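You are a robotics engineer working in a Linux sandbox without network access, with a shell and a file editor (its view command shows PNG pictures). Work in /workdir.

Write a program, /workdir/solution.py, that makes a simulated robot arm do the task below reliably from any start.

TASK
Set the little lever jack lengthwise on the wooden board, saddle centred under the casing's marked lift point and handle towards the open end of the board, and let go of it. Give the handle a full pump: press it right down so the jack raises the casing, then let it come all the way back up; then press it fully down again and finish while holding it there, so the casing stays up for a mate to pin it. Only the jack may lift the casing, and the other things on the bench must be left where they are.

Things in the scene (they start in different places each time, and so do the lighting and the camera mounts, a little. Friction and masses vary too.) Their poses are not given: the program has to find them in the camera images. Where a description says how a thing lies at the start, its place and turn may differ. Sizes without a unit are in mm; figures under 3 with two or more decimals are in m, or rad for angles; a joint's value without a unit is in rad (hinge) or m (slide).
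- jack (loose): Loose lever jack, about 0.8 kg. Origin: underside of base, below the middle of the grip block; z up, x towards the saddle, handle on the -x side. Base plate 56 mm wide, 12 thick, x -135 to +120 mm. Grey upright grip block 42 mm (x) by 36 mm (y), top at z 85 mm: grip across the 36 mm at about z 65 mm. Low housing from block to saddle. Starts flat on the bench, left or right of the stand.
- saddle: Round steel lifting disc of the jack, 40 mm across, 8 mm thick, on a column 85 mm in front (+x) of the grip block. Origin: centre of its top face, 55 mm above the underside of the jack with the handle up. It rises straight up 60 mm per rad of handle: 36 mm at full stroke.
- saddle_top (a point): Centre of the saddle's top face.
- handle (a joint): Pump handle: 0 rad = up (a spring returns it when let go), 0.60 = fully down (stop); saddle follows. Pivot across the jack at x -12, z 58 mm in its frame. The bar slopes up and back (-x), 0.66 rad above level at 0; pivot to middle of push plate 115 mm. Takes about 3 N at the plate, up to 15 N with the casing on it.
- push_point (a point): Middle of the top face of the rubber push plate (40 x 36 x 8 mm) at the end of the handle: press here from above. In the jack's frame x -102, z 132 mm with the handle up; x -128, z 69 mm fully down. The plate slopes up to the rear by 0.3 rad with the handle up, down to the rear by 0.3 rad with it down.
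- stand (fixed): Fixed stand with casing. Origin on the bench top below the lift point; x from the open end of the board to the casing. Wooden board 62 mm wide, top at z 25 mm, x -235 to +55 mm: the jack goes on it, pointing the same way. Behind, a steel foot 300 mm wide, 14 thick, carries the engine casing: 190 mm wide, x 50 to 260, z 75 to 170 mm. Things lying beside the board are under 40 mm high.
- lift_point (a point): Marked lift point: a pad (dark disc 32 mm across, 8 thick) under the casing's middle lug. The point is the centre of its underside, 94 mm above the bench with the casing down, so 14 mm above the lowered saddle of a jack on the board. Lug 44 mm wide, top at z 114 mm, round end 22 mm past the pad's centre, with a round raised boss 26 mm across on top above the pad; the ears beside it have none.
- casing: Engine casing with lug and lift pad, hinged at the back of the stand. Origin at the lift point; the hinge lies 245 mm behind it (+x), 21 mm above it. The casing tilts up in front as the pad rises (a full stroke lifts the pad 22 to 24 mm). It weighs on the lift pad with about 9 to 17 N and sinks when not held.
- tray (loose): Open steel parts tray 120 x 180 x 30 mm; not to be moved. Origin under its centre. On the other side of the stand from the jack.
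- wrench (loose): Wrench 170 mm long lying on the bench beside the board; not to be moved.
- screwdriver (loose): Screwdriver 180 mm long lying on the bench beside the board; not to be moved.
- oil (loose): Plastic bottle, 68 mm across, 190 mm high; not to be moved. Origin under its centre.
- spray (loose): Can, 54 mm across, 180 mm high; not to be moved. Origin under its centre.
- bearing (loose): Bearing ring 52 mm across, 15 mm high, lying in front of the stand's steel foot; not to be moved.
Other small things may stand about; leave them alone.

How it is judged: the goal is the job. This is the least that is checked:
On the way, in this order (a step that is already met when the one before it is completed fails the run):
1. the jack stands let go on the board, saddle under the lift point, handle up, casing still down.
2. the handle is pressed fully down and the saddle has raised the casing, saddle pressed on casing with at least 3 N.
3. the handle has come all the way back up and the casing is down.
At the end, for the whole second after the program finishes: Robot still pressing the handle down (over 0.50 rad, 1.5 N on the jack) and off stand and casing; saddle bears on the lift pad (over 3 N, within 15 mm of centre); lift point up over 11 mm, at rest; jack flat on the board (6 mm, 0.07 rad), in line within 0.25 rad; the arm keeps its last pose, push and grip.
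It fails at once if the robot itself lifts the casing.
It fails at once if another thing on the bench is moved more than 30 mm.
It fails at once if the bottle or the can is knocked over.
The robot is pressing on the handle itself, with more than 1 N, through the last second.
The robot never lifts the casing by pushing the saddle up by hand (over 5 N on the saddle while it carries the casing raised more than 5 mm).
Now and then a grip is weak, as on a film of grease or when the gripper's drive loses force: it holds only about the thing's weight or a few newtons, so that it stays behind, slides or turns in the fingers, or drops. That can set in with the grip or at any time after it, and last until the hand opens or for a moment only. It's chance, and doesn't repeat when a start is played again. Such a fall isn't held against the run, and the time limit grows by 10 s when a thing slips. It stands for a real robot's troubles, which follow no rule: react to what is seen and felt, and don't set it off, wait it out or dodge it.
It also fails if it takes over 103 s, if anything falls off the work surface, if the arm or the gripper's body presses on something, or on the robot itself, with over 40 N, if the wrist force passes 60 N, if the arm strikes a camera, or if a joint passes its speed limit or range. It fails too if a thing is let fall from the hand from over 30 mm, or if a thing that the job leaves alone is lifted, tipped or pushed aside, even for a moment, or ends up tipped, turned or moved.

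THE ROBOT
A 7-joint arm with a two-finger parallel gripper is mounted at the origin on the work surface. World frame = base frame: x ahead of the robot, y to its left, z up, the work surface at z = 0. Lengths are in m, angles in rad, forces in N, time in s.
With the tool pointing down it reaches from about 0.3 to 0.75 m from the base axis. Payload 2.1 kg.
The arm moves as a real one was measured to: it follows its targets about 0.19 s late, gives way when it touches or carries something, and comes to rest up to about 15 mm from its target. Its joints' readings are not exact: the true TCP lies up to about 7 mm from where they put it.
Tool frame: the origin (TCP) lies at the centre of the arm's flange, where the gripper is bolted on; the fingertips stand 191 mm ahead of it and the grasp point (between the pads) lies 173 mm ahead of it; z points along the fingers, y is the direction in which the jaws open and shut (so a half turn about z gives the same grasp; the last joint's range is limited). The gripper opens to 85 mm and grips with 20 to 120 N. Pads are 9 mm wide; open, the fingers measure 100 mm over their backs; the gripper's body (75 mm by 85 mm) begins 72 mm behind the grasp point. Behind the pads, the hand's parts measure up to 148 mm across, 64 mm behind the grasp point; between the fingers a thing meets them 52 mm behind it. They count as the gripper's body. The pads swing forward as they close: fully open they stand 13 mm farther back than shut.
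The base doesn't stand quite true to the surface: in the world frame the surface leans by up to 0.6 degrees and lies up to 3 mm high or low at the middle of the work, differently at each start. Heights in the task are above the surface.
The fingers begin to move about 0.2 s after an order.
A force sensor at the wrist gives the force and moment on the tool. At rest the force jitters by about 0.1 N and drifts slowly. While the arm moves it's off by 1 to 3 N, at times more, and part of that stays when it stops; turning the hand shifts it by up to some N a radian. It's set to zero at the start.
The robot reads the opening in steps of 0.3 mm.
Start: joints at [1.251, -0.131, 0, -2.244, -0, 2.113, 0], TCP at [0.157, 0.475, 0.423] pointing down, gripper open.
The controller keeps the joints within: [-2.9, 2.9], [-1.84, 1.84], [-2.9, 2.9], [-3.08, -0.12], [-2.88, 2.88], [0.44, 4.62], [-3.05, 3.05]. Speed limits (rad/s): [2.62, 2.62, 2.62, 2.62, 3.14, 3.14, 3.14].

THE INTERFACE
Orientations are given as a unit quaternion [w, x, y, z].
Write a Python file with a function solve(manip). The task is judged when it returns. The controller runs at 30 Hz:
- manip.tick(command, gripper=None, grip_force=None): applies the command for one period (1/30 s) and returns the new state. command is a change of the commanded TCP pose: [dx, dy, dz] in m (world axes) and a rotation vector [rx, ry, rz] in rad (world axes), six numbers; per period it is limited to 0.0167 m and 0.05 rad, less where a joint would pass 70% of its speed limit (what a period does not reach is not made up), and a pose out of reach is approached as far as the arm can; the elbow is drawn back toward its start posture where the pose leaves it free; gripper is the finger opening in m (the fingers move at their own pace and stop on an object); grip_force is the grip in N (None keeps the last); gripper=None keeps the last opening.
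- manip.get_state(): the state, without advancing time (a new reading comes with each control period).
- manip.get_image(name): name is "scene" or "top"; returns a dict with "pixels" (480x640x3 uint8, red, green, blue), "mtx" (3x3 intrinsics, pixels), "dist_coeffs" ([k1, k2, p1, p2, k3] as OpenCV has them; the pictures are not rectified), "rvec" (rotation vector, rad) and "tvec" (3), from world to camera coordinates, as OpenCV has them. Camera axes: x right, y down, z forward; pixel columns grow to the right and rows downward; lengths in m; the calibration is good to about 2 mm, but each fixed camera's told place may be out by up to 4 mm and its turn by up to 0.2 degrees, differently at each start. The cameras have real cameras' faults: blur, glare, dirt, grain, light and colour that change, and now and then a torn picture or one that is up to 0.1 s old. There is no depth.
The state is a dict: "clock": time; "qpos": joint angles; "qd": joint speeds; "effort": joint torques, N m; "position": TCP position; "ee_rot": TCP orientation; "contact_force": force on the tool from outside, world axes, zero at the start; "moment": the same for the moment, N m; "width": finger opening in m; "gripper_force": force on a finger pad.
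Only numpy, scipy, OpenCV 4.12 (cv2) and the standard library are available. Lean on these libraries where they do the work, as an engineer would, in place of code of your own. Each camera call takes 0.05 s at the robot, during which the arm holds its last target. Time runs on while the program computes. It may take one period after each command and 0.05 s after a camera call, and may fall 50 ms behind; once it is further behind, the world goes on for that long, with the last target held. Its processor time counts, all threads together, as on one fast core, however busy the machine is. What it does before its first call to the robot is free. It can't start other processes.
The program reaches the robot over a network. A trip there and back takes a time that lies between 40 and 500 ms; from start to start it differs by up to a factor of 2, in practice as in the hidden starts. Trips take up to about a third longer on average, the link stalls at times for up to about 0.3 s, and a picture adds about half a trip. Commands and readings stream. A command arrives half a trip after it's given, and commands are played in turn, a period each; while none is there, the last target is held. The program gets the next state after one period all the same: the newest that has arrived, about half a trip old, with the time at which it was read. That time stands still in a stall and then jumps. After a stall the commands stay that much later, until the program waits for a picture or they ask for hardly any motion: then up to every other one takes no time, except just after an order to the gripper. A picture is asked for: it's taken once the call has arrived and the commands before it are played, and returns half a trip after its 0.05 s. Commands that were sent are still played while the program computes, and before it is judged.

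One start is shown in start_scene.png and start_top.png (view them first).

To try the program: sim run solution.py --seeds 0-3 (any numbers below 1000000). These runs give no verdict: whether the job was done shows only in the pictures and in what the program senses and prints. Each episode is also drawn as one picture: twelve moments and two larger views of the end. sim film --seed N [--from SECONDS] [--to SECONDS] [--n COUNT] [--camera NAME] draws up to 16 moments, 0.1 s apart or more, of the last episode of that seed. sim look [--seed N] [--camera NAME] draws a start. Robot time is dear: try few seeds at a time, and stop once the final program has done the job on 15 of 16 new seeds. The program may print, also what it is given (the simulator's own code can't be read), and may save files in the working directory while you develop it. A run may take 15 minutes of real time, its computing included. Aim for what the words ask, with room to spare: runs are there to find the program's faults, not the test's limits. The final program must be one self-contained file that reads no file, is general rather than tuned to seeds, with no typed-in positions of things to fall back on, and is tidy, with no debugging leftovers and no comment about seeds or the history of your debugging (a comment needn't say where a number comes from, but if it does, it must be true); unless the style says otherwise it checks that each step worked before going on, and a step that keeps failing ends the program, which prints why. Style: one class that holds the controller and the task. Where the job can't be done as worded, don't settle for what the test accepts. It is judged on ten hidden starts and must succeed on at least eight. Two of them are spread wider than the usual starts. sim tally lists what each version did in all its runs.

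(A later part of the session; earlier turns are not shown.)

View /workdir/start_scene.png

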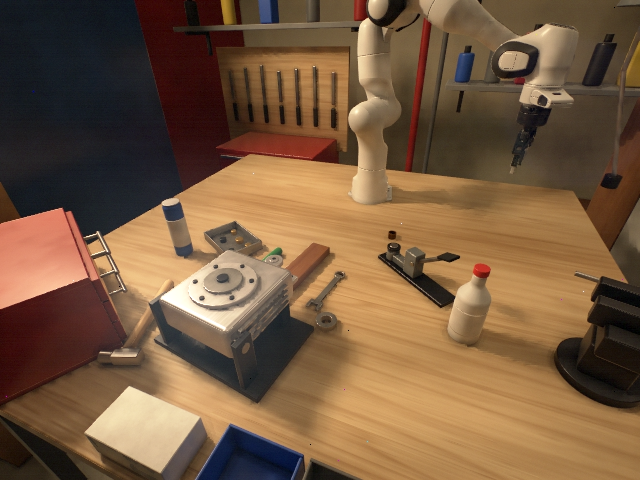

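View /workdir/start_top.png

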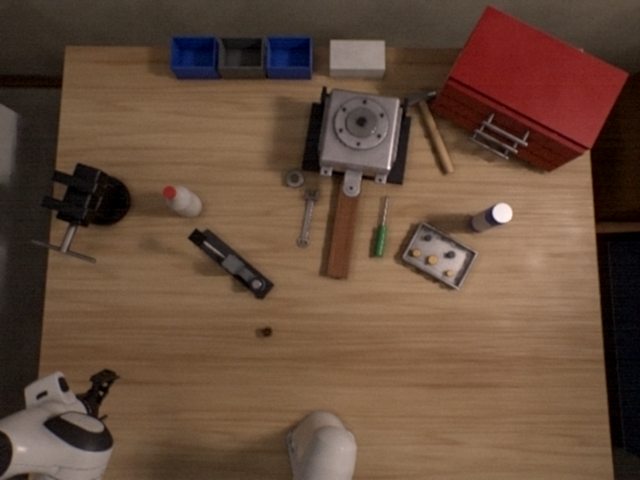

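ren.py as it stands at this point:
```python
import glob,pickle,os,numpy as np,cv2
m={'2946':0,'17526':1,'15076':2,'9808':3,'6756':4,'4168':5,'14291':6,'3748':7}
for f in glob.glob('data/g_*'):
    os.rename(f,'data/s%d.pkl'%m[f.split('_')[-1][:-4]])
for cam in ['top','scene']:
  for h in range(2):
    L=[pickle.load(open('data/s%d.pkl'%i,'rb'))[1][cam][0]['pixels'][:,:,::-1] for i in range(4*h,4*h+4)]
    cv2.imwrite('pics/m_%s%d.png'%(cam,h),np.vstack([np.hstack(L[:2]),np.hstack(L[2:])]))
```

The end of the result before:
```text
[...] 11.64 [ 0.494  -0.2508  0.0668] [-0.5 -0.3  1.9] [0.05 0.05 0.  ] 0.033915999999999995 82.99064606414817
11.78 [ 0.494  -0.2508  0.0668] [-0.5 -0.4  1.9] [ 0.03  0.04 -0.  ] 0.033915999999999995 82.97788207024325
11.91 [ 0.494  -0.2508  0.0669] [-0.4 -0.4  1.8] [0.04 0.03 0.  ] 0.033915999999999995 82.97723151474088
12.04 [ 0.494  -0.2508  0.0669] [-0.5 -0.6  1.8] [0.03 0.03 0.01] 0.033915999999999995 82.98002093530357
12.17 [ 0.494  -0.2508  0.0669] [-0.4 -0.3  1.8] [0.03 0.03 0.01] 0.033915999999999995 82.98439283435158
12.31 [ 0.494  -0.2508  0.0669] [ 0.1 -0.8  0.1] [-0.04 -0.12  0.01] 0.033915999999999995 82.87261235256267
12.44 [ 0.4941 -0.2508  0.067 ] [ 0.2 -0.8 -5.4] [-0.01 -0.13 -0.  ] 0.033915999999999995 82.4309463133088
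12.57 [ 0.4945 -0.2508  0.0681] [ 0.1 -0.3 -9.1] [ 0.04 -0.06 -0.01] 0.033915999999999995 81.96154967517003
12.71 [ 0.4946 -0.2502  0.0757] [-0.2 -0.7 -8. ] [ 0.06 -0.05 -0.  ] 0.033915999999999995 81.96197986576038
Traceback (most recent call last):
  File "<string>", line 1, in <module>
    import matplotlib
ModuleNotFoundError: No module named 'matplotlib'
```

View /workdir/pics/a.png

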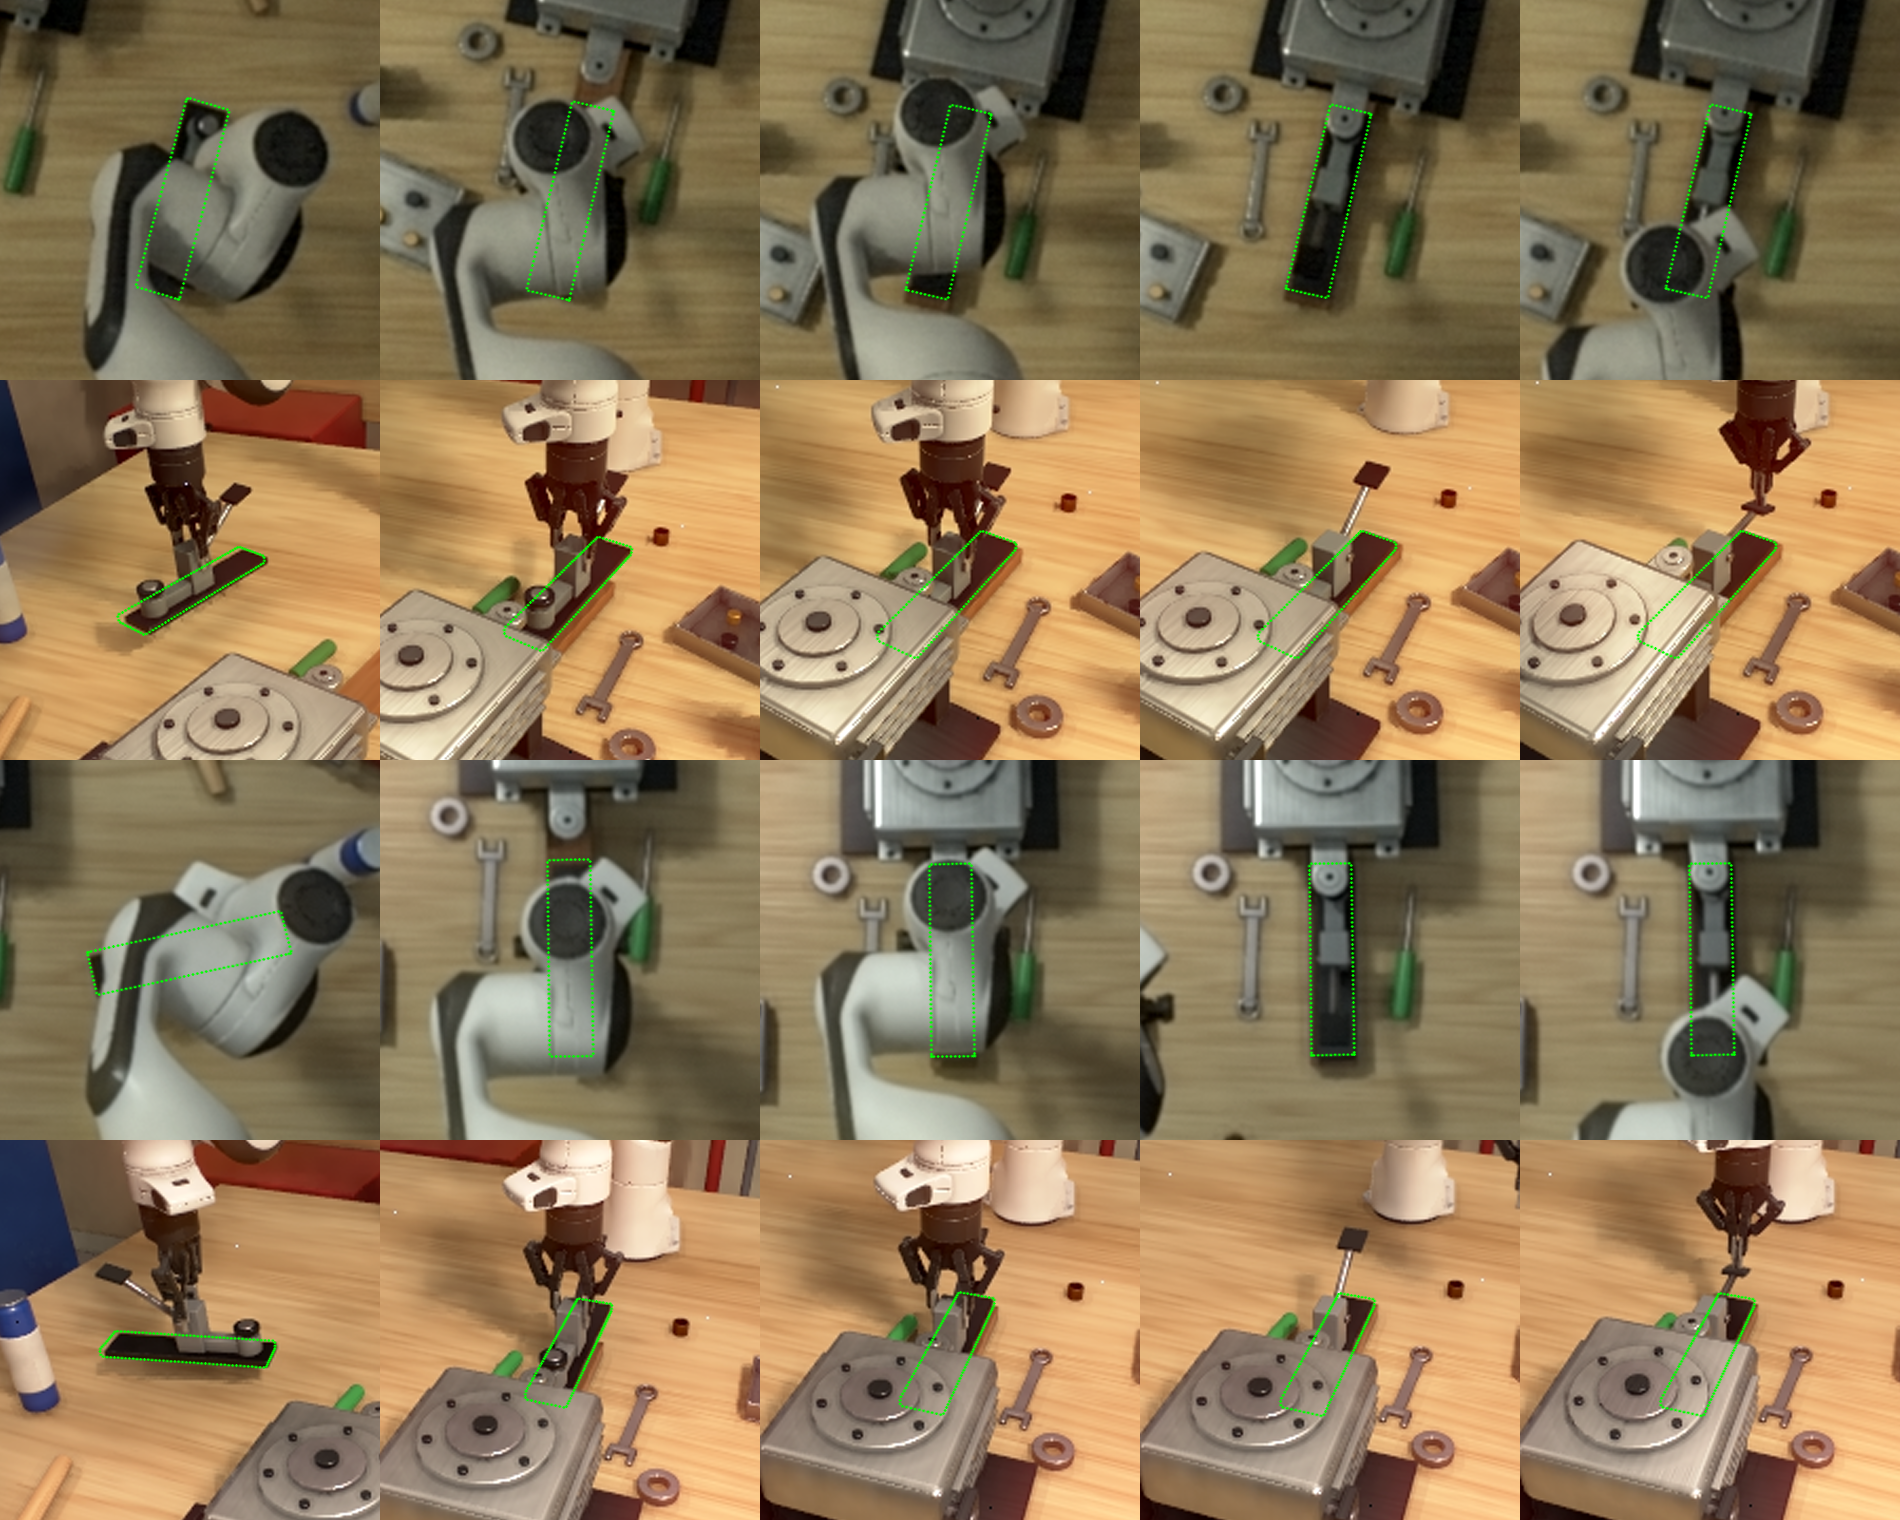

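```bash
cd /workdir; cat > solution.py <<'E'
"""Set the lever jack under the casing's lift point, pump it once and hold it down.

A pose is [x, y, z, yaw, pitch, roll] in the world frame. The hand's pose is that
of the grasp point, with all angles zero when the fingers point straight down.
Things are found by fitting the outlines of their models to the camera pictures.
"""
from collections import deque
from types import SimpleNamespace

import cv2
import numpy as np
from scipy.spatial import ConvexHull
from scipy.spatial.transform import Rotation
from scipy.stats import qmc

RATE = 30
TOOL_LENGTH = 0.173         # flange to grasp point
FINGERTIP = 0.018           # grasp point to fingertips
FINGERS_DOWN = Rotation.from_rotvec([np.pi, 0, 0])
STIFFNESS = 600.0           # N/m, of the arm pressing down
TRIM_GAIN = 1.6             # 1/s
TRIM_LIMIT = np.array([0.04, 0.04, 0.08, 0.12, 0.12, 0.12])
LEVER = np.array([1, 1, 1, 0.2, 0.2, 0.2])   # weighs a turn against a shift
OPENING = 0.072
FIRM_GRIP, LIGHT_GRIP = 80, 20

BOARD_TOP = 0.025
GRIP_HEIGHT = 0.064         # above the jack's underside
CARRY_HEIGHT = 0.065        # of the jack's underside
TRAVEL_HEIGHT = 0.25        # of the grasp point; clears the bottle and the can
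SEAT_X = -0.085             # the jack along the board, saddle under the lift point
LANDING_X = -0.165          # the jack along the board, all of it clear of the lug
JACK_WEIGHT = 7.8
PIVOT = np.array([-0.012, 0, 0.058])        # of the handle, in the jack's frame
PUSH_ARM = np.array([-0.090, 0, 0.074])     # pivot to push point, handle up
STROKE = 0.063              # fall of the push point over a full stroke
HINGE = np.array([0.245, 0, 0.115])         # of the casing, in the stand's frame
PRESS_FORCE = 20.0
HURRY_AFTER = 62.0          # s; later, there is no time to refine a fair seating


# Geometry

def wrap(angle):
    return (angle + np.pi) % (2 * np.pi) - np.pi


def rotation(pose):
    return Rotation.from_euler("ZYX", pose[3:])


def placed(points, pose):
    """World coordinates of points given in the frame of pose."""
    return rotation(pose).apply(points) + pose[:3]


def shifted(pose, offset):
    """The pose moved by offset along its own axes."""
    return np.r_[placed(offset, pose), pose[3:]]


def relative(pose, base):
    """The pose as seen from a level base pose."""
    return np.r_[rotation(base).inv().apply(pose[:3] - base[:3]), wrap(pose[3] - base[3]), pose[4:]]


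def polar(pose):
    """The pose with x, y replaced by reach and bearing from the robot's base."""
    return np.r_[np.hypot(pose[0], pose[1]), np.arctan2(pose[1], pose[0]), pose[2:]]


def cartesian(pose):
    return np.r_[pose[0] * np.cos(pose[1]), pose[0] * np.sin(pose[1]), pose[2:]]


# Models: lists of convex solids, sizes in mm

def box(xs, ys, zs):
    return np.array([(x, y, z) for x in xs for y in ys for z in zs]) / 1000


def disc(x, radius, zs):
    turn = np.linspace(0, 2 * np.pi, 16, endpoint=False)
    return np.array([(x + radius * np.cos(a), radius * np.sin(a), z) for a in turn for z in zs]) / 1000


def pitched(points, angle):
    return Rotation.from_rotvec([0, angle, 0]).apply(points)


def solids(parts, origin=0.0):
    """Corners and face planes of each part."""
    return [(p + origin, np.unique(ConvexHull(p + origin).equations.round(6), axis=0)) for p in parts]


HANDLE_PARTS = [pitched(box((-20, 20), (-18, 18), (-8, 0)), 0.3) + PUSH_ARM,
                pitched(box((-100, -10), (-5, 5), (-4, 4)), 0.66)]
CASING_PARTS = [np.vstack([disc(0, 22, (102, 114)), box((0, 50), (-22, 22), (102, 114))]),
                box((53, 256), (-93, 93), (75, 152)),
                disc(166, 11, (171, 179))]
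HANDLE = solids(HANDLE_PARTS)
CASING = solids(CASING_PARTS, -HINGE)
JACK = solids([box((-135, 120), (-28, 28), (0, 12)), box((-21, 21), (-18, 18), (12, 85)),
               box((21, 85), (-14, 14), (12, 34)), disc(85, 20, (47, 55))]) + solids(HANDLE_PARTS, PIVOT)
STAND = solids([box((-235, 55), (-31, 31), (0, 25)), box((60, 270), (-150, 150), (0, 14))] + CASING_PARTS)
HAND = solids([box((-7, 7), (-30, -18), (-18, 30)), box((-7, 7), (18, 30), (-18, 30)),
               np.vstack([box((-15, 15), (-35, 35), (25,)), box((-38, 38), (-65, 65), (65, 170))])])
TRIALS = np.vstack([np.zeros(6), 2 * qmc.Sobol(6, seed=0).random(1024) - 1]).astype(np.float32)


# Vision

def make_view(shots, correction):
    """A calibrated picture from several shots; their median drops grain and tears."""
    pixels = np.median([shot["pixels"] for shot in shots], axis=0).astype(np.float32)
    log = np.log(cv2.GaussianBlur(pixels, (0, 0), 0.6) + 20)
    grey = log.mean(axis=2, keepdims=True)
    shot = shots[0]
    told = Rotation.from_rotvec(np.ravel(shot["rvec"]))
    rot = (told * rotation(correction)).as_matrix()
    shift = told.apply(correction[:3]) + np.ravel(shot["tvec"])
    return SimpleNamespace(log=log, tone=grey + 3 * (log - grey), rot=rot, shift=shift, eye=-rot.T @ shift,
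                           mtx=np.array(shot["mtx"], float), dist=np.array(shot["dist_coeffs"], float))


def project(view, points):
    flat = cv2.projectPoints(points.reshape(-1, 3), view.rot, view.shift, view.mtx, view.dist)[0]
    return flat.reshape(*points.shape[:-1], 2)


def sample(image, pixels):
    return cv2.remap(image, pixels.astype(np.float32), None, cv2.INTER_LINEAR, borderMode=cv2.BORDER_REPLICATE)


def hidden(points, eye, model, pose):
    """Which of the points the model hides from the eye."""
    back = rotation(pose).inv()
    points, eye = back.apply(points - pose[:3]), back.apply(eye - pose[:3])
    covered = np.zeros(len(points), bool)
    for _, planes in model:
        slope = (eye - points) @ planes[:, :3].T
        cross = -(points @ planes[:, :3].T + planes[:, 3] + 0.0005) / np.where(slope == 0, 1e-12, slope)
        covered |= np.where(slope < 0, cross, 0).max(axis=1) < np.where(slope >= 0, cross, 1).min(axis=1)
    return covered


def outline(view, model, pose, screens):
    """Visible points on the silhouettes of the model's solids, and their edges' directions."""
    rings = [corners[cv2.convexHull(project(view, placed(corners, pose)).astype(np.float32),
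                                    returnPoints=False).ravel()] for corners, _ in model]
    edges = np.vstack([np.roll(ring, -1, axis=0) - ring for ring in rings])
    counts = np.ceil(np.linalg.norm(edges, axis=1) / 0.006).astype(int)
    shares = np.concatenate([(np.arange(n) + 0.5) / n for n in counts])
    along = np.repeat(edges, counts, axis=0)
    points = np.repeat(np.vstack(rings), counts, axis=0) + shares[:, None] * along
    seen = ~np.any([hidden(placed(points, pose), view.eye, *thing) for thing in [(model, pose), *screens]], axis=0)
    return points[seen], along[seen]


def outline_contrast(view, model, pose, span, screens):
    """Contrast (0 to 1) at each outline point (columns) for each trial pose (rows)."""
    points, along = outline(view, model, pose, screens)
    if not len(points):
        return np.zeros((len(TRIALS), 1))
    pixels = project(view, placed(points, pose))
    tangent = project(view, placed(points + 0.01 * along, pose)) - pixels
    normal = tangent[:, ::-1] * (1, -1) / np.linalg.norm(tangent, axis=1, keepdims=True)
    sway = np.zeros((6, len(points)), np.float32)
    for axis in np.flatnonzero(span):
        nudged = pose + 0.01 * span * np.eye(6)[axis]
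        sway[axis] = 100 * ((project(view, placed(points, nudged)) - pixels) * normal).sum(axis=1)
    half = 40
    far, gap = np.abs(sway).sum(axis=0).max(), max(0.8, 0.2 * np.abs(sway).max())
    offsets = np.linspace(-far, far, 2 * half + 1)
    left, right = (sample(view.tone, pixels[:, None] + (offsets + side)[:, None] * normal[:, None])
                   for side in (gap, -gap))
    step = np.linalg.norm(left - right, axis=2)
    index = (TRIALS @ sway * (half / far) + half + 0.5).astype(int) + len(offsets) * np.arange(len(points))
    return (step / (step + 0.5)).take(index)


def fit(views, model, pose, span, screens=(), rounds=6, shrink=0.45):
    """The pose within about span of the given one whose outline shows most contrast, and that contrast."""
    span = np.array(span, float)
    for _ in range(rounds):
        scores = np.hstack([outline_contrast(view, model, pose, span, screens) for view in views]).mean(axis=1)
        pose = pose + TRIALS[scores.argmax()] * span
        span = span * shrink
    return pose, scores.max()


def find_bars(view, feature, xs, width, height, count, stand=None):
    """Rough poses, both ways round, of the bars within reach that stand out most in the feature image.

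    The bar spans xs in its own frame. The stand's foot and casing, if known, are left out.
    """
    cell = 0.007
    x, y = np.meshgrid(np.arange(0.0, 0.95, cell), np.arange(-0.85, 0.85, cell), indexing="ij")
    grid = np.dstack([x, y, np.full_like(x, height)])
    plan = sample(feature, project(view, grid))
    u, v = cell * np.mgrid[-24:25, -24:25]
    yaws = np.linspace(0, np.pi, 24, endpoint=False)
    responses = []
    for yaw in yaws:
        along, across = u * np.cos(yaw) + v * np.sin(yaw), v * np.cos(yaw) - u * np.sin(yaw)
        outside = np.maximum(abs(along) - np.ptp(xs) / 2, abs(across) - width / 2)
        bar, rim = outside < 0, (outside >= 0) & (outside < 0.02)
        responses.append(np.minimum(*[cv2.filter2D(plan, -1, bar / bar.sum() - side / side.sum())
                                      for side in (rim & (across > 0), rim & (across < 0))]))
    best, turn = np.max(responses, axis=0), yaws[np.argmax(responses, axis=0)]
    best[(np.hypot(x, y) < 0.25) | (np.hypot(x, y) > 0.8)] = -np.inf
    if stand is not None:
        local = (grid - stand[:3]) @ rotation(stand).as_matrix()
        best[(local[..., 0] > 0.03) & (abs(local[..., 1]) < 0.19)] = -np.inf
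    poses = []
    for _ in range(count):
        i = np.unravel_index(best.argmax(), best.shape)
        poses += [shifted(np.array([x[i], y[i], 0, yaw, 0, 0]), [-np.mean(xs), 0, 0])
                  for yaw in (turn[i], turn[i] - np.pi)]
        best[np.hypot(x - x[i], y - y[i]) < 0.08] = -np.inf
    return poses


def best_fit(fits):
    return max(fits, key=lambda result: result[1])


class JackTask:
    """The arm's controller and the steps of the job."""

    def __init__(self, manip):
        self.manip = manip
        self.state = manip.get_state()
        self.sent_position = np.array(self.state["position"], float)
        self.sent_rotation = Rotation.from_quat(self.state["ee_rot"], scalar_first=True)
        self.goal = self.hand()
        self.past_goals = deque([self.goal] * 18, maxlen=18)
        self.trim = np.zeros(6)             # added to the goal against friction and sag
        self.forces = deque([np.zeros(3)], maxlen=4)
        self.tare = np.zeros(3)
        self.corrections = {"top": np.zeros(6), "scene": np.zeros(6)}
        self.stand = None
        self.bias = np.zeros(2)             # arm's reading less the cameras', along and across the board

    # Controller

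    def hand(self):
        tool = Rotation.from_quat(self.state["ee_rot"], scalar_first=True)
        return np.r_[self.state["position"] + tool.apply([0, 0, TOOL_LENGTH]),
                     (tool * FINGERS_DOWN.inv()).as_euler("ZYX")]

    def force(self):
        return np.mean(self.forces, axis=0) - self.tare

    def zero_force(self):
        self.tare = np.mean(self.forces, axis=0)

    def errors(self, goals):
        errors = goals - self.hand()
        errors[..., 3:] = wrap(errors[..., 3:])
        return errors

    def step(self, load=None, soft=False, **gripper):
        """Send the trimmed goal for one period, and adapt the trim.

        With load, the hand sinks below the goal until that upward force acts on it.
        With soft, the height is left to the arm's own springiness.
        """
        target = self.goal + self.trim
        tool = rotation(target) * FINGERS_DOWN
        shift = target[:3] - tool.apply([0, 0, TOOL_LENGTH]) - self.sent_position
        turn = (tool * self.sent_rotation.inv()).as_rotvec()
        share = 1 / max(1, np.linalg.norm(shift) / 0.016, np.linalg.norm(turn) / 0.048)
        clock = self.state["clock"]
        self.state = self.manip.tick(share * np.r_[shift, turn], **gripper)
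        self.sent_position += share * shift
        self.sent_rotation = Rotation.from_rotvec(share * turn) * self.sent_rotation
        self.past_goals.append(self.goal.copy())
        if self.state["clock"] == clock:
            return
        self.forces.append(np.array(self.state["contact_force"]))
        # The arm lags by a varying time, so it is compared with the nearest of the goals 0.2 to 0.6 s old.
        errors = self.errors(np.array(self.past_goals)[:-6])
        error = errors[np.linalg.norm(errors * LEVER, axis=1).argmin()]
        if load is not None:
            error[2] = min(error[2], (self.force()[2] - load) / STIFFNESS)
        if soft:
            error[2] = 0
        error = np.clip(error, -0.012 / LEVER, 0.012 / LEVER)
        self.trim = np.clip(self.trim + TRIM_GAIN / RATE * error, -TRIM_LIMIT, TRIM_LIMIT)

    def wait(self, seconds, until=None, **how):
        """Hold the goal; True if the condition ended the wait."""
        for _ in range(round(seconds * RATE)):
            self.step(**how)
            if until and until():
                return True
        return False

    def move(self, goal, speed, abort=None, **how):
        """Glide to the goal on an arc about the base, at this mean speed; False if aborted on the way."""
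        start, end = polar(self.goal), polar(goal)
        seconds = max(np.linalg.norm(goal[:3] - self.goal[:3]) / speed, abs(goal[3] - self.goal[3]) / 0.9, 0.5)
        for phase in np.linspace(0, np.pi, round(seconds * RATE) + 1)[1:]:
            self.goal = cartesian(start + (end - start) * (1 - np.cos(phase)) / 2)
            self.step(**how)
            if abort and abort():
                self.goal = self.goal - self.errors(self.goal)
                return False
        return True

    def settle(self, tolerance, seconds=2.0, **how):
        """Wait until the hand has stayed at the goal for a moment; the height counts only out of contact."""
        weights = LEVER * (1, 1, not how, 1, 1, 1)
        misses = deque([np.inf], maxlen=5)

        def arrived():
            misses.append(np.linalg.norm(self.errors(self.goal) * weights))
            return max(misses) < tolerance

        return self.wait(seconds, arrived, **how)

    def accept_height(self):
        """Make the hand's present height the goal, without changing the command."""
        gap = self.errors(self.goal)[2]
        self.goal[2] -= gap
        self.trim[2] += gap
        self.past_goals.extend([self.goal.copy()] * self.past_goals.maxlen)

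    def rise(self, height, speed, **how):
        return self.move(np.r_[self.goal[:2], height, self.goal[3:]], speed, **how)

    def holding(self):
        return 0.028 < self.state["width"] < 0.041

    def bumped(self, limit=9.0):
        return np.linalg.norm(self.force()) > limit

    # Looking

    def look(self, camera):
        return make_view([self.manip.get_image(camera) for _ in range(3)], self.corrections[camera])

    def on_board(self, x, height=0.0):
        """The pose at x along the board's middle, at a height above it."""
        return shifted(self.stand, [x, 0, BOARD_TOP + height])

    def seat_error(self, jack):
        """Where the saddle is from its place under the lift point, and how the jack is turned."""
        return relative(shifted(jack, [-SEAT_X, 0, 0]), self.on_board(0))

    def lies_on_board(self, jack):
        x, y, z, yaw, pitch, roll = relative(jack, self.on_board(0))
        return -0.22 < x < -0.05 and abs(y) < 0.025 and abs(z) < 0.01 and abs(yaw) < 0.3 and pitch == roll == 0

    def find_stand(self):
        """Find the stand from above, and shift the scene camera's frame to agree on it."""
        for _ in range(3):
            top = self.look("top")
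            redness = top.log[..., 0] - top.log[..., 1]
            stand, score = best_fit(fit([top], STAND, pose, (0.04, 0.04, 0, 0.12, 0, 0))
                                    for pose in find_bars(top, redness, (-0.235, -0.02), 0.062, BOARD_TOP, 3))
            if score > 0.26:
                break
        else:
            raise RuntimeError("the stand is not to be seen")
        seen, _ = fit([self.look("scene")], STAND, stand, (0.015, 0.015, 0.008, 0.04, 0, 0), rounds=7, shrink=0.6)
        correction = np.r_[0, 0, 0, seen[3] - stand[3], 0, 0]
        correction[:3] = seen[:3] - placed(stand[:3], correction)
        self.stand, self.corrections["scene"] = stand, correction

    def find_jack(self, near=None):
        """The jack's pose, wherever it stands; after a slip it may lean on something."""
        screens = [(STAND, self.stand)]
        for _ in range(3):
            top, scene = self.look("top"), self.look("scene")
            guesses = find_bars(top, -top.log[..., 0], (-0.135, 0.12), 0.056, 0.012, 5, self.stand)
            rough = [fit([top], JACK, pose, (0.04, 0.04, 0, 0.2, 0, 0), rounds=4) for pose in guesses]
            guesses = [pose for pose, _ in sorted(rough, key=lambda result: -result[1])[:3]]
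            guesses = [pose + (0, 0, 0.012, 0, 0, 0) for pose in guesses] + ([] if near is None else [near])
            jack, score = best_fit(fit([top, scene], JACK, pose, (0.02, 0.02, 0.02, 0.1, 0.15, 0.2), screens, 8, 0.65)
                                   for pose in guesses)
            if score > 0.33:
                break
        else:
            raise RuntimeError("the jack is not to be seen upright")
        if abs(jack[4]) < 0.05 and abs(jack[5]) < 0.1:
            on_board = jack[2] > BOARD_TOP / 2 and abs(relative(jack, self.stand)[1]) < 0.04
            jack = np.r_[jack[:2], BOARD_TOP * on_board, jack[3], 0, 0]
            jack, _ = fit([top, scene] if on_board else [top], JACK, jack, (0.008, 0.008, 0, 0.04, 0, 0), screens, 4)
        return jack

    def casing_lift(self, scene):
        """How far the lift point stands above its rest."""
        hinge = shifted(self.stand, HINGE) + (0, 0, 0, 0, 0.05, 0)
        return HINGE[0] * fit([scene], CASING, hinge, (0, 0, 0, 0, 0.07, 0), rounds=3)[0][4]

    def handle_angle(self, scene, jack):
        pivot = shifted(jack, PIVOT) - (0, 0, 0, 0, 0.2, 0)
        span = (0.002, 0.002, 0, 0, 0.3, 0)
        return -fit([scene], HANDLE, pivot, span, [(HAND, self.hand())], rounds=4)[0][4]

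    # Moving the jack

    def biased(self, pose, bias):
        return pose + np.r_[rotation(self.stand).apply([*bias, 0]), 0, 0, 0]

    def grip(self, jack):
        """Take the jack by its block; True if the fingers closed on it."""
        grasp = shifted(jack, [0, 0, GRIP_HEIGHT])
        if self.lies_on_board(jack):
            grasp = self.biased(grasp, self.bias)
        bearing = polar(grasp)[1]
        grasp[3] = bearing + wrap(grasp[3] - bearing)
        self.move(np.r_[grasp[:2], TRAVEL_HEIGHT, grasp[3], 0, 0], 0.25, gripper=OPENING)
        self.settle(0.008, 1.0)
        self.zero_force()
        if not self.move(shifted(grasp, [0, 0, 0.055]), 0.14, self.bumped):
            return False
        self.settle(0.004, 1.0)
        if not self.move(grasp, 0.07, self.bumped):
            return False
        self.settle(0.002)
        self.zero_force()
        self.wait(1.5, lambda: self.holding() and self.state["gripper_force"] > FIRM_GRIP / 2,
                  soft=True, gripper=0.0, grip_force=FIRM_GRIP)
        self.wait(0.2, soft=True)
        return self.holding()

    def slipped(self):
        """The jack has left the fingers, or something else bears its weight or blocks it."""
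        force = self.force()
        return not self.holding() or force[2] > -0.3 * JACK_WEIGHT or np.hypot(*force[:2]) > 8

    def carry(self):
        """Bring the jack onto the board, short of the lug; False if it slipped on the way."""
        height = CARRY_HEIGHT + GRIP_HEIGHT
        self.trim[2] += JACK_WEIGHT / STIFFNESS
        if not self.rise(height, 0.08, abort=lambda: not self.holding()):
            return False
        if self.wait(0.3, self.slipped):
            return False
        # The jack turns only once it is away from the tall things on the outside of the bench.
        over = self.on_board(LANDING_X - 0.025, height - BOARD_TOP)
        inward = self.on_board(-0.26)[:2] - self.goal[:2]
        if np.linalg.norm(inward) > 0.22:
            clear = np.r_[self.goal[:2] + 0.1 * inward / np.linalg.norm(inward), height, self.goal[3], 0, 0]
            clear[3] += polar(clear)[1] - polar(self.goal)[1]
            if not self.move(clear, 0.13, self.slipped):
                return False
        if not self.move(over, 0.15, self.slipped):
            return False
        self.settle(0.006, 0.8)
        if not self.move(self.on_board(LANDING_X, GRIP_HEIGHT + 0.014), 0.05, self.slipped):
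            return False
        self.settle(0.004, 0.8)
        landed = self.wait(3.0, lambda: self.force()[2] > -0.7 * JACK_WEIGHT, load=-JACK_WEIGHT / 2)
        self.accept_height()
        return landed and self.holding() and abs(self.goal[2] - BOARD_TOP - GRIP_HEIGHT) < 0.014 and self.sight_grip()

    def sight_grip(self):
        """Measure the bias on the held jack, which rests on the board; False if it has turned in the fingers."""
        hand = self.hand()
        jack, _ = fit([self.look("scene")], JACK, np.r_[hand[:2], BOARD_TOP, hand[3], 0, 0],
                      (0.018, 0.015, 0, 0.03, 0.06, 0), [(STAND, self.stand), (HAND, hand)], 7, 0.55)
        self.bias = relative(hand, jack)[:2]
        return abs(jack[4]) < 0.06 and np.linalg.norm(self.bias) < 0.022

    def slide_home(self):
        """Slide the jack under the lug, the board bearing half its weight, so the saddle stays low."""
        self.accept_height()
        seat = self.biased(self.on_board(SEAT_X), self.bias)
        seat[2] = self.goal[2] + 0.002
        load = -JACK_WEIGHT / 2
        if self.move(seat, 0.05, lambda: not self.holding() or self.bumped(14), load=load):
            self.settle(0.0015, 2.5, load=load)

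    def let_go(self):
        """Put the jack down if it is still held, open, and clear the cameras' view; returns where it was left."""
        if self.holding():
            self.wait(6.0, lambda: self.force()[2] > -1.0 or not self.holding(), load=2.5, grip_force=LIGHT_GRIP)
        self.accept_height()
        left = self.hand()
        self.wait(1.5, lambda: self.state["width"] > OPENING - 0.006, soft=True, gripper=OPENING)
        self.move(np.r_[self.goal[:2], TRAVEL_HEIGHT, self.goal[3], 0, 0], 0.15)
        bearing = polar(left)[1]
        bearing -= np.copysign(0.7, bearing)
        self.move(cartesian(np.array([0.42, bearing, TRAVEL_HEIGHT, bearing / 2, 0, 0])), 0.25)
        self.wait(0.2)
        return left

    def seat_jack(self, jack):
        """Move the jack until the cameras show it standing free with its saddle under the lift point."""
        for _ in range(6):
            error = self.seat_error(jack)
            tolerance = 0.005 if self.state["clock"] < HURRY_AFTER else 0.009
            if self.lies_on_board(jack) and np.hypot(*error[:2]) < tolerance and abs(error[3]) < 0.07:
                return jack
            if self.grip(jack) and (self.lies_on_board(jack) or self.carry()):
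                self.slide_home()
            else:
                print("The jack is not held as it should be: letting go to look again.")
            was_held = self.holding()
            left = self.let_go()
            jack = self.find_jack(np.r_[left[:2], BOARD_TOP, left[3], 0, 0])
            if was_held and self.lies_on_board(jack):
                self.bias = np.clip(relative(left, jack)[:2], (-0.008, -0.014), (0.008, 0.014))
            else:
                self.bias = np.zeros(2)
        raise RuntimeError("the jack could not be set under the lift point")

    # Pumping

    def push_pose(self, jack, depth):
        """The hand's pose with the fingertips on the push point's arc, this far below its top."""
        height = PUSH_ARM[2] - np.clip(depth, 0, STROKE)
        back = np.sqrt(PUSH_ARM @ PUSH_ARM - height ** 2)
        pose = shifted(jack, PIVOT + (-back, 0, PUSH_ARM[2] - depth + FINGERTIP))
        # Along the board, about half the bias is the grip's offset on the block, which does not count here.
        return self.biased(pose, self.bias * (0.5, 1))

    def press(self, jack):
        """Press the handle to its stop and stay there; True if the casing has risen."""
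        self.move(self.push_pose(jack, -0.018), 0.1)
        self.settle(0.003)
        self.zero_force()
        top = self.push_pose(jack, 0)[2]
        touched = None
        depths = deque([0.0], maxlen=12)
        while self.goal[2] > top - 0.14:
            force = self.force()[2]
            if touched is None and force > 1.8:
                touched = np.clip(self.hand()[2], top - 0.012, top + 0.012)
            depths.append((top if touched is None else touched) - self.hand()[2])
            stopped = force > PRESS_FORCE and np.ptp(depths) < 0.0015
            if stopped or force > 1.5 * PRESS_FORCE or depths[-1] > STROKE + 0.02:
                break
            speed = 0.015 if force > 0.85 * PRESS_FORCE else 0.035
            lead = 0.006 if touched else 0.0
            self.goal = np.r_[self.push_pose(jack, depths[-1] + lead)[:2], self.goal[2] - speed / RATE, self.goal[3:]]
            self.step(soft=True)
        self.wait(0.4, soft=True)
        lift = self.casing_lift(self.look("scene"))
        self.step(soft=True)
        print(f"Pressed {1000 * depths[-1]:.0f} mm with {self.force()[2]:.0f} N: casing up {1000 * lift:.0f} mm.")
        return self.force()[2] > 0.75 * PRESS_FORCE and depths[-1] > STROKE - 0.012 and lift > 0.016

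    def release(self, jack):
        """Let the handle rise under the fingers and lift them off; True once it is up and the casing down."""
        top = self.push_pose(jack, 0)[2]
        while self.goal[2] < top + 0.03:
            place = self.push_pose(jack, top - self.hand()[2] - 0.012)[:2]
            self.goal = np.r_[place, self.goal[2] + 0.05 / RATE, self.goal[3:]]
            self.step(soft=True)
        for _ in range(4):
            self.wait(0.5)
            scene = self.look("scene")
            angle, lift = self.handle_angle(scene, jack), self.casing_lift(scene)
            print(f"Let up: handle at {angle:.2f} rad, casing up {1000 * lift:.0f} mm.")
            if angle < 0.08 and lift < 0.005 and not self.bumped(3.5):
                return True
        return False

    def pump(self, jack):
        """One full pump, then a second press that is held; True if each stroke worked."""
        self.move(self.push_pose(jack, -0.06), 0.22, gripper=0.0, grip_force=FIRM_GRIP)
        lifted = self.press(jack)
        lowered = self.release(jack)
        if lifted and lowered:
            if self.press(jack):
                return True
            self.release(jack)
        return False

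    def run(self):
        self.find_stand()
        jack = self.find_jack()
        for _ in range(2):
            jack = self.seat_jack(jack)
            print("Jack seated, saddle off centre by", np.round(1000 * self.seat_error(jack)[:2], 1), "mm.")
            if self.pump(jack):
                return
            self.let_go()
            jack = self.find_jack(jack)
        raise RuntimeError("pumping did not raise and lower the casing")


def solve(manip):
    try:
        JackTask(manip).run()
    except RuntimeError as reason:
        print("Stopped:", reason)
E
cat > hook.py <<'E'

import pickle, time
np.set_printoptions(precision=3,suppress=True,linewidth=170)
_LOG=[];_SH=[];_EV=[];_TAG=['']
def _wrap(name):
    f=getattr(JackTask,name)
    def g(self,*a,**k):
        old=_TAG[0];_TAG[0]=name
        r=f(self,*a,**k);_TAG[0]=old
        x=''
        if name=='find_stand': x=(self.stand,self.corrections['scene'])
        if name=='find_jack': x=('score',round(_BEST[-1],3),'seat',self.seat_error(r)*1000 if abs(r[2])>.01 else '')
        if name in('sight_grip',): x=('bias',self.bias*1000,'z',self.goal[2],_FIT[-1])
        if name in('slide_home','grip'): x=('err',self.errors(self.goal)*1000,'F',self.force(),'q7',round(self.state['qpos'][6],2),'bias',self.bias*1000)
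        print('%.1f'%self.state['clock'],name,r if name!='let_go' else '',*x);_EV.append((name,self.state['clock'],r,len(_SH)))
        return r
    setattr(JackTask,name,g)
for _n in 'find_stand find_jack grip carry sight_grip slide_home let_go press release'.split(): _wrap(_n)
_BEST=[];_FIT=[];_bf=best_fit;_f=fit
def best_fit(f):
    r=_bf(f);_BEST.append(float(r[1]));return r
def fit(*a,**k):
    r=_f(*a,**k);_FIT.append(r);return r
_st=JackTask.step
def _step(self,*a,**k):
    _st(self,*a,**k);_LOG.append(dict(self.state,goal=self.goal.copy(),trim=self.trim.copy(),hand=self.hand(),F=self.force(),tag=_TAG[0]))
JackTask.step=_step
_mv=make_view
def make_view(shots,c):
    _SH.append((_TAG[0],dict(shots[0],pixels=np.median([s['pixels'] for s in shots],0).astype(np.uint8)),c));return _mv(shots,c)
def solve(manip):
    t=JackTask(manip)
    try: t.run()
    except RuntimeError as e: print('Stopped:',e)
    finally:
        n='r_%d_%d'%(time.time()%1e5,abs(t.stand[1])*1e4 if t.stand is not None else 0);print(n,'stand score',_BEST[0])
        pickle.dump((_LOG,_SH,_EV,t.stand),open('/workdir/data/%s.pkl'%n,'wb'))
E
cat > t5.py <<'E'
from solution import *
import pickle,time
np.set_printoptions(precision=4,suppress=True,linewidth=170)
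import solution
_bf=solution.best_fit
def bf(f):
    f=list(f);print('   ',np.array([s for _,s in f]));return _bf(f)
solution.best_fit=bf
class M:
    def __init__(s,i): s.s,s.ims=pickle.load(open('data/s%d.pkl'%i,'rb'));s.k=0
    def get_state(s): return s.s
    def get_image(s,c): s.k+=1;return s.ims[c][s.k%4]
for i in range(8):
    t=JackTask(M(i));t0=time.time();t.find_stand();t1=time.time();j=t.find_jack();print(i,t.stand,j,t1-t0,time.time()-t1,t.casing_lift(t.look('scene')))
E
OPENBLAS_NUM_THREADS=1 python3 t5.py
```

```text
    [0.1042 0.3457 0.1293 0.1018 0.0875 0.2156]
    [0.5133 0.3415 0.1927]
0 [ 0.5823  0.0555  0.     -0.2469  0.      0.    ] [ 0.444  -0.3037  0.     -0.9264  0.      0.    ] 2.5261192321777344 3.238203763961792 -0.0018041066426569593
    [0.4049 0.1095 0.2131 0.0973 0.2214 0.1434]
    [0.5114 0.3352 0.286 ]
1 [0.6606 0.0064 0.     0.2284 0.     0.    ] [ 0.5533 -0.3443  0.     -1.4824  0.      0.    ] 2.313861846923828 2.9886796474456787 -0.00030331828780286077
    [0.1474 0.483  0.1891 0.2849 0.1233 0.2766]
    [0.566  0.371  0.3833]
2 [ 0.6837  0.0405  0.     -0.2096  0.      0.    ] [ 0.4933 -0.2498  0.     -0.2654  0.      0.    ] 2.0053324699401855 3.1058759689331055 0.00037332900639530176
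    [0.4108 0.1172 0.1682 0.1539 0.1808 0.1508]
    [0.5659 0.3759 0.3022]
3 [0.6281 0.028  0.     0.0371 0.     0.    ] [ 0.5199 -0.3118  0.      1.8056  0.      0.    ] 2.1428887844085693 2.408977746963501 -0.0004304624218232941
    [0.1424 0.1214 0.129  0.4319 0.1676 0.1636]
    [0.5106 0.3932 0.1941]
4 [ 0.7013  0.0773  0.     -0.214   0.      0.    ] [ 0.4895 -0.3985  0.      0.8227  0.      0.    ] 1.9747200012207031 3.2764835357666016 0.00024644981757481594
    [0.0945 0.4082 0.1446 0.1553 0.1001 0.0964]
    [0.4969 0.3198 0.2749]
5 [ 0.6227 -0.0783  0.     -0.1112  0.      0.    ] [ 0.5073  0.2649  0.     -1.7082  0.      0.    ] 2.033318042755127 2.6387550830841064 -0.00012150632604281488
    [0.4275 0.1323 0.1475 0.2277 0.2278 0.096 ]
    [0.4816 0.3317 0.2851]
6 [ 0.6581 -0.039   0.     -0.0534  0.      0.    ] [ 0.5957  0.3083  0.     -1.4501  0.      0.    ] 2.0275182723999023 3.322664737701416 -0.0001457662432785153
    [0.1013 0.1377 0.1457 0.4073 0.0838 0.0901]
    [0.5514 0.3371 0.1692]
7 [ 0.6776  0.129   0.     -0.1311  0.      0.    ] [ 0.3982 -0.397   0.      2.5135  0.      0.    ] 1.9805796146392822 2.7669594287872314 -0.0003807940921010454
```

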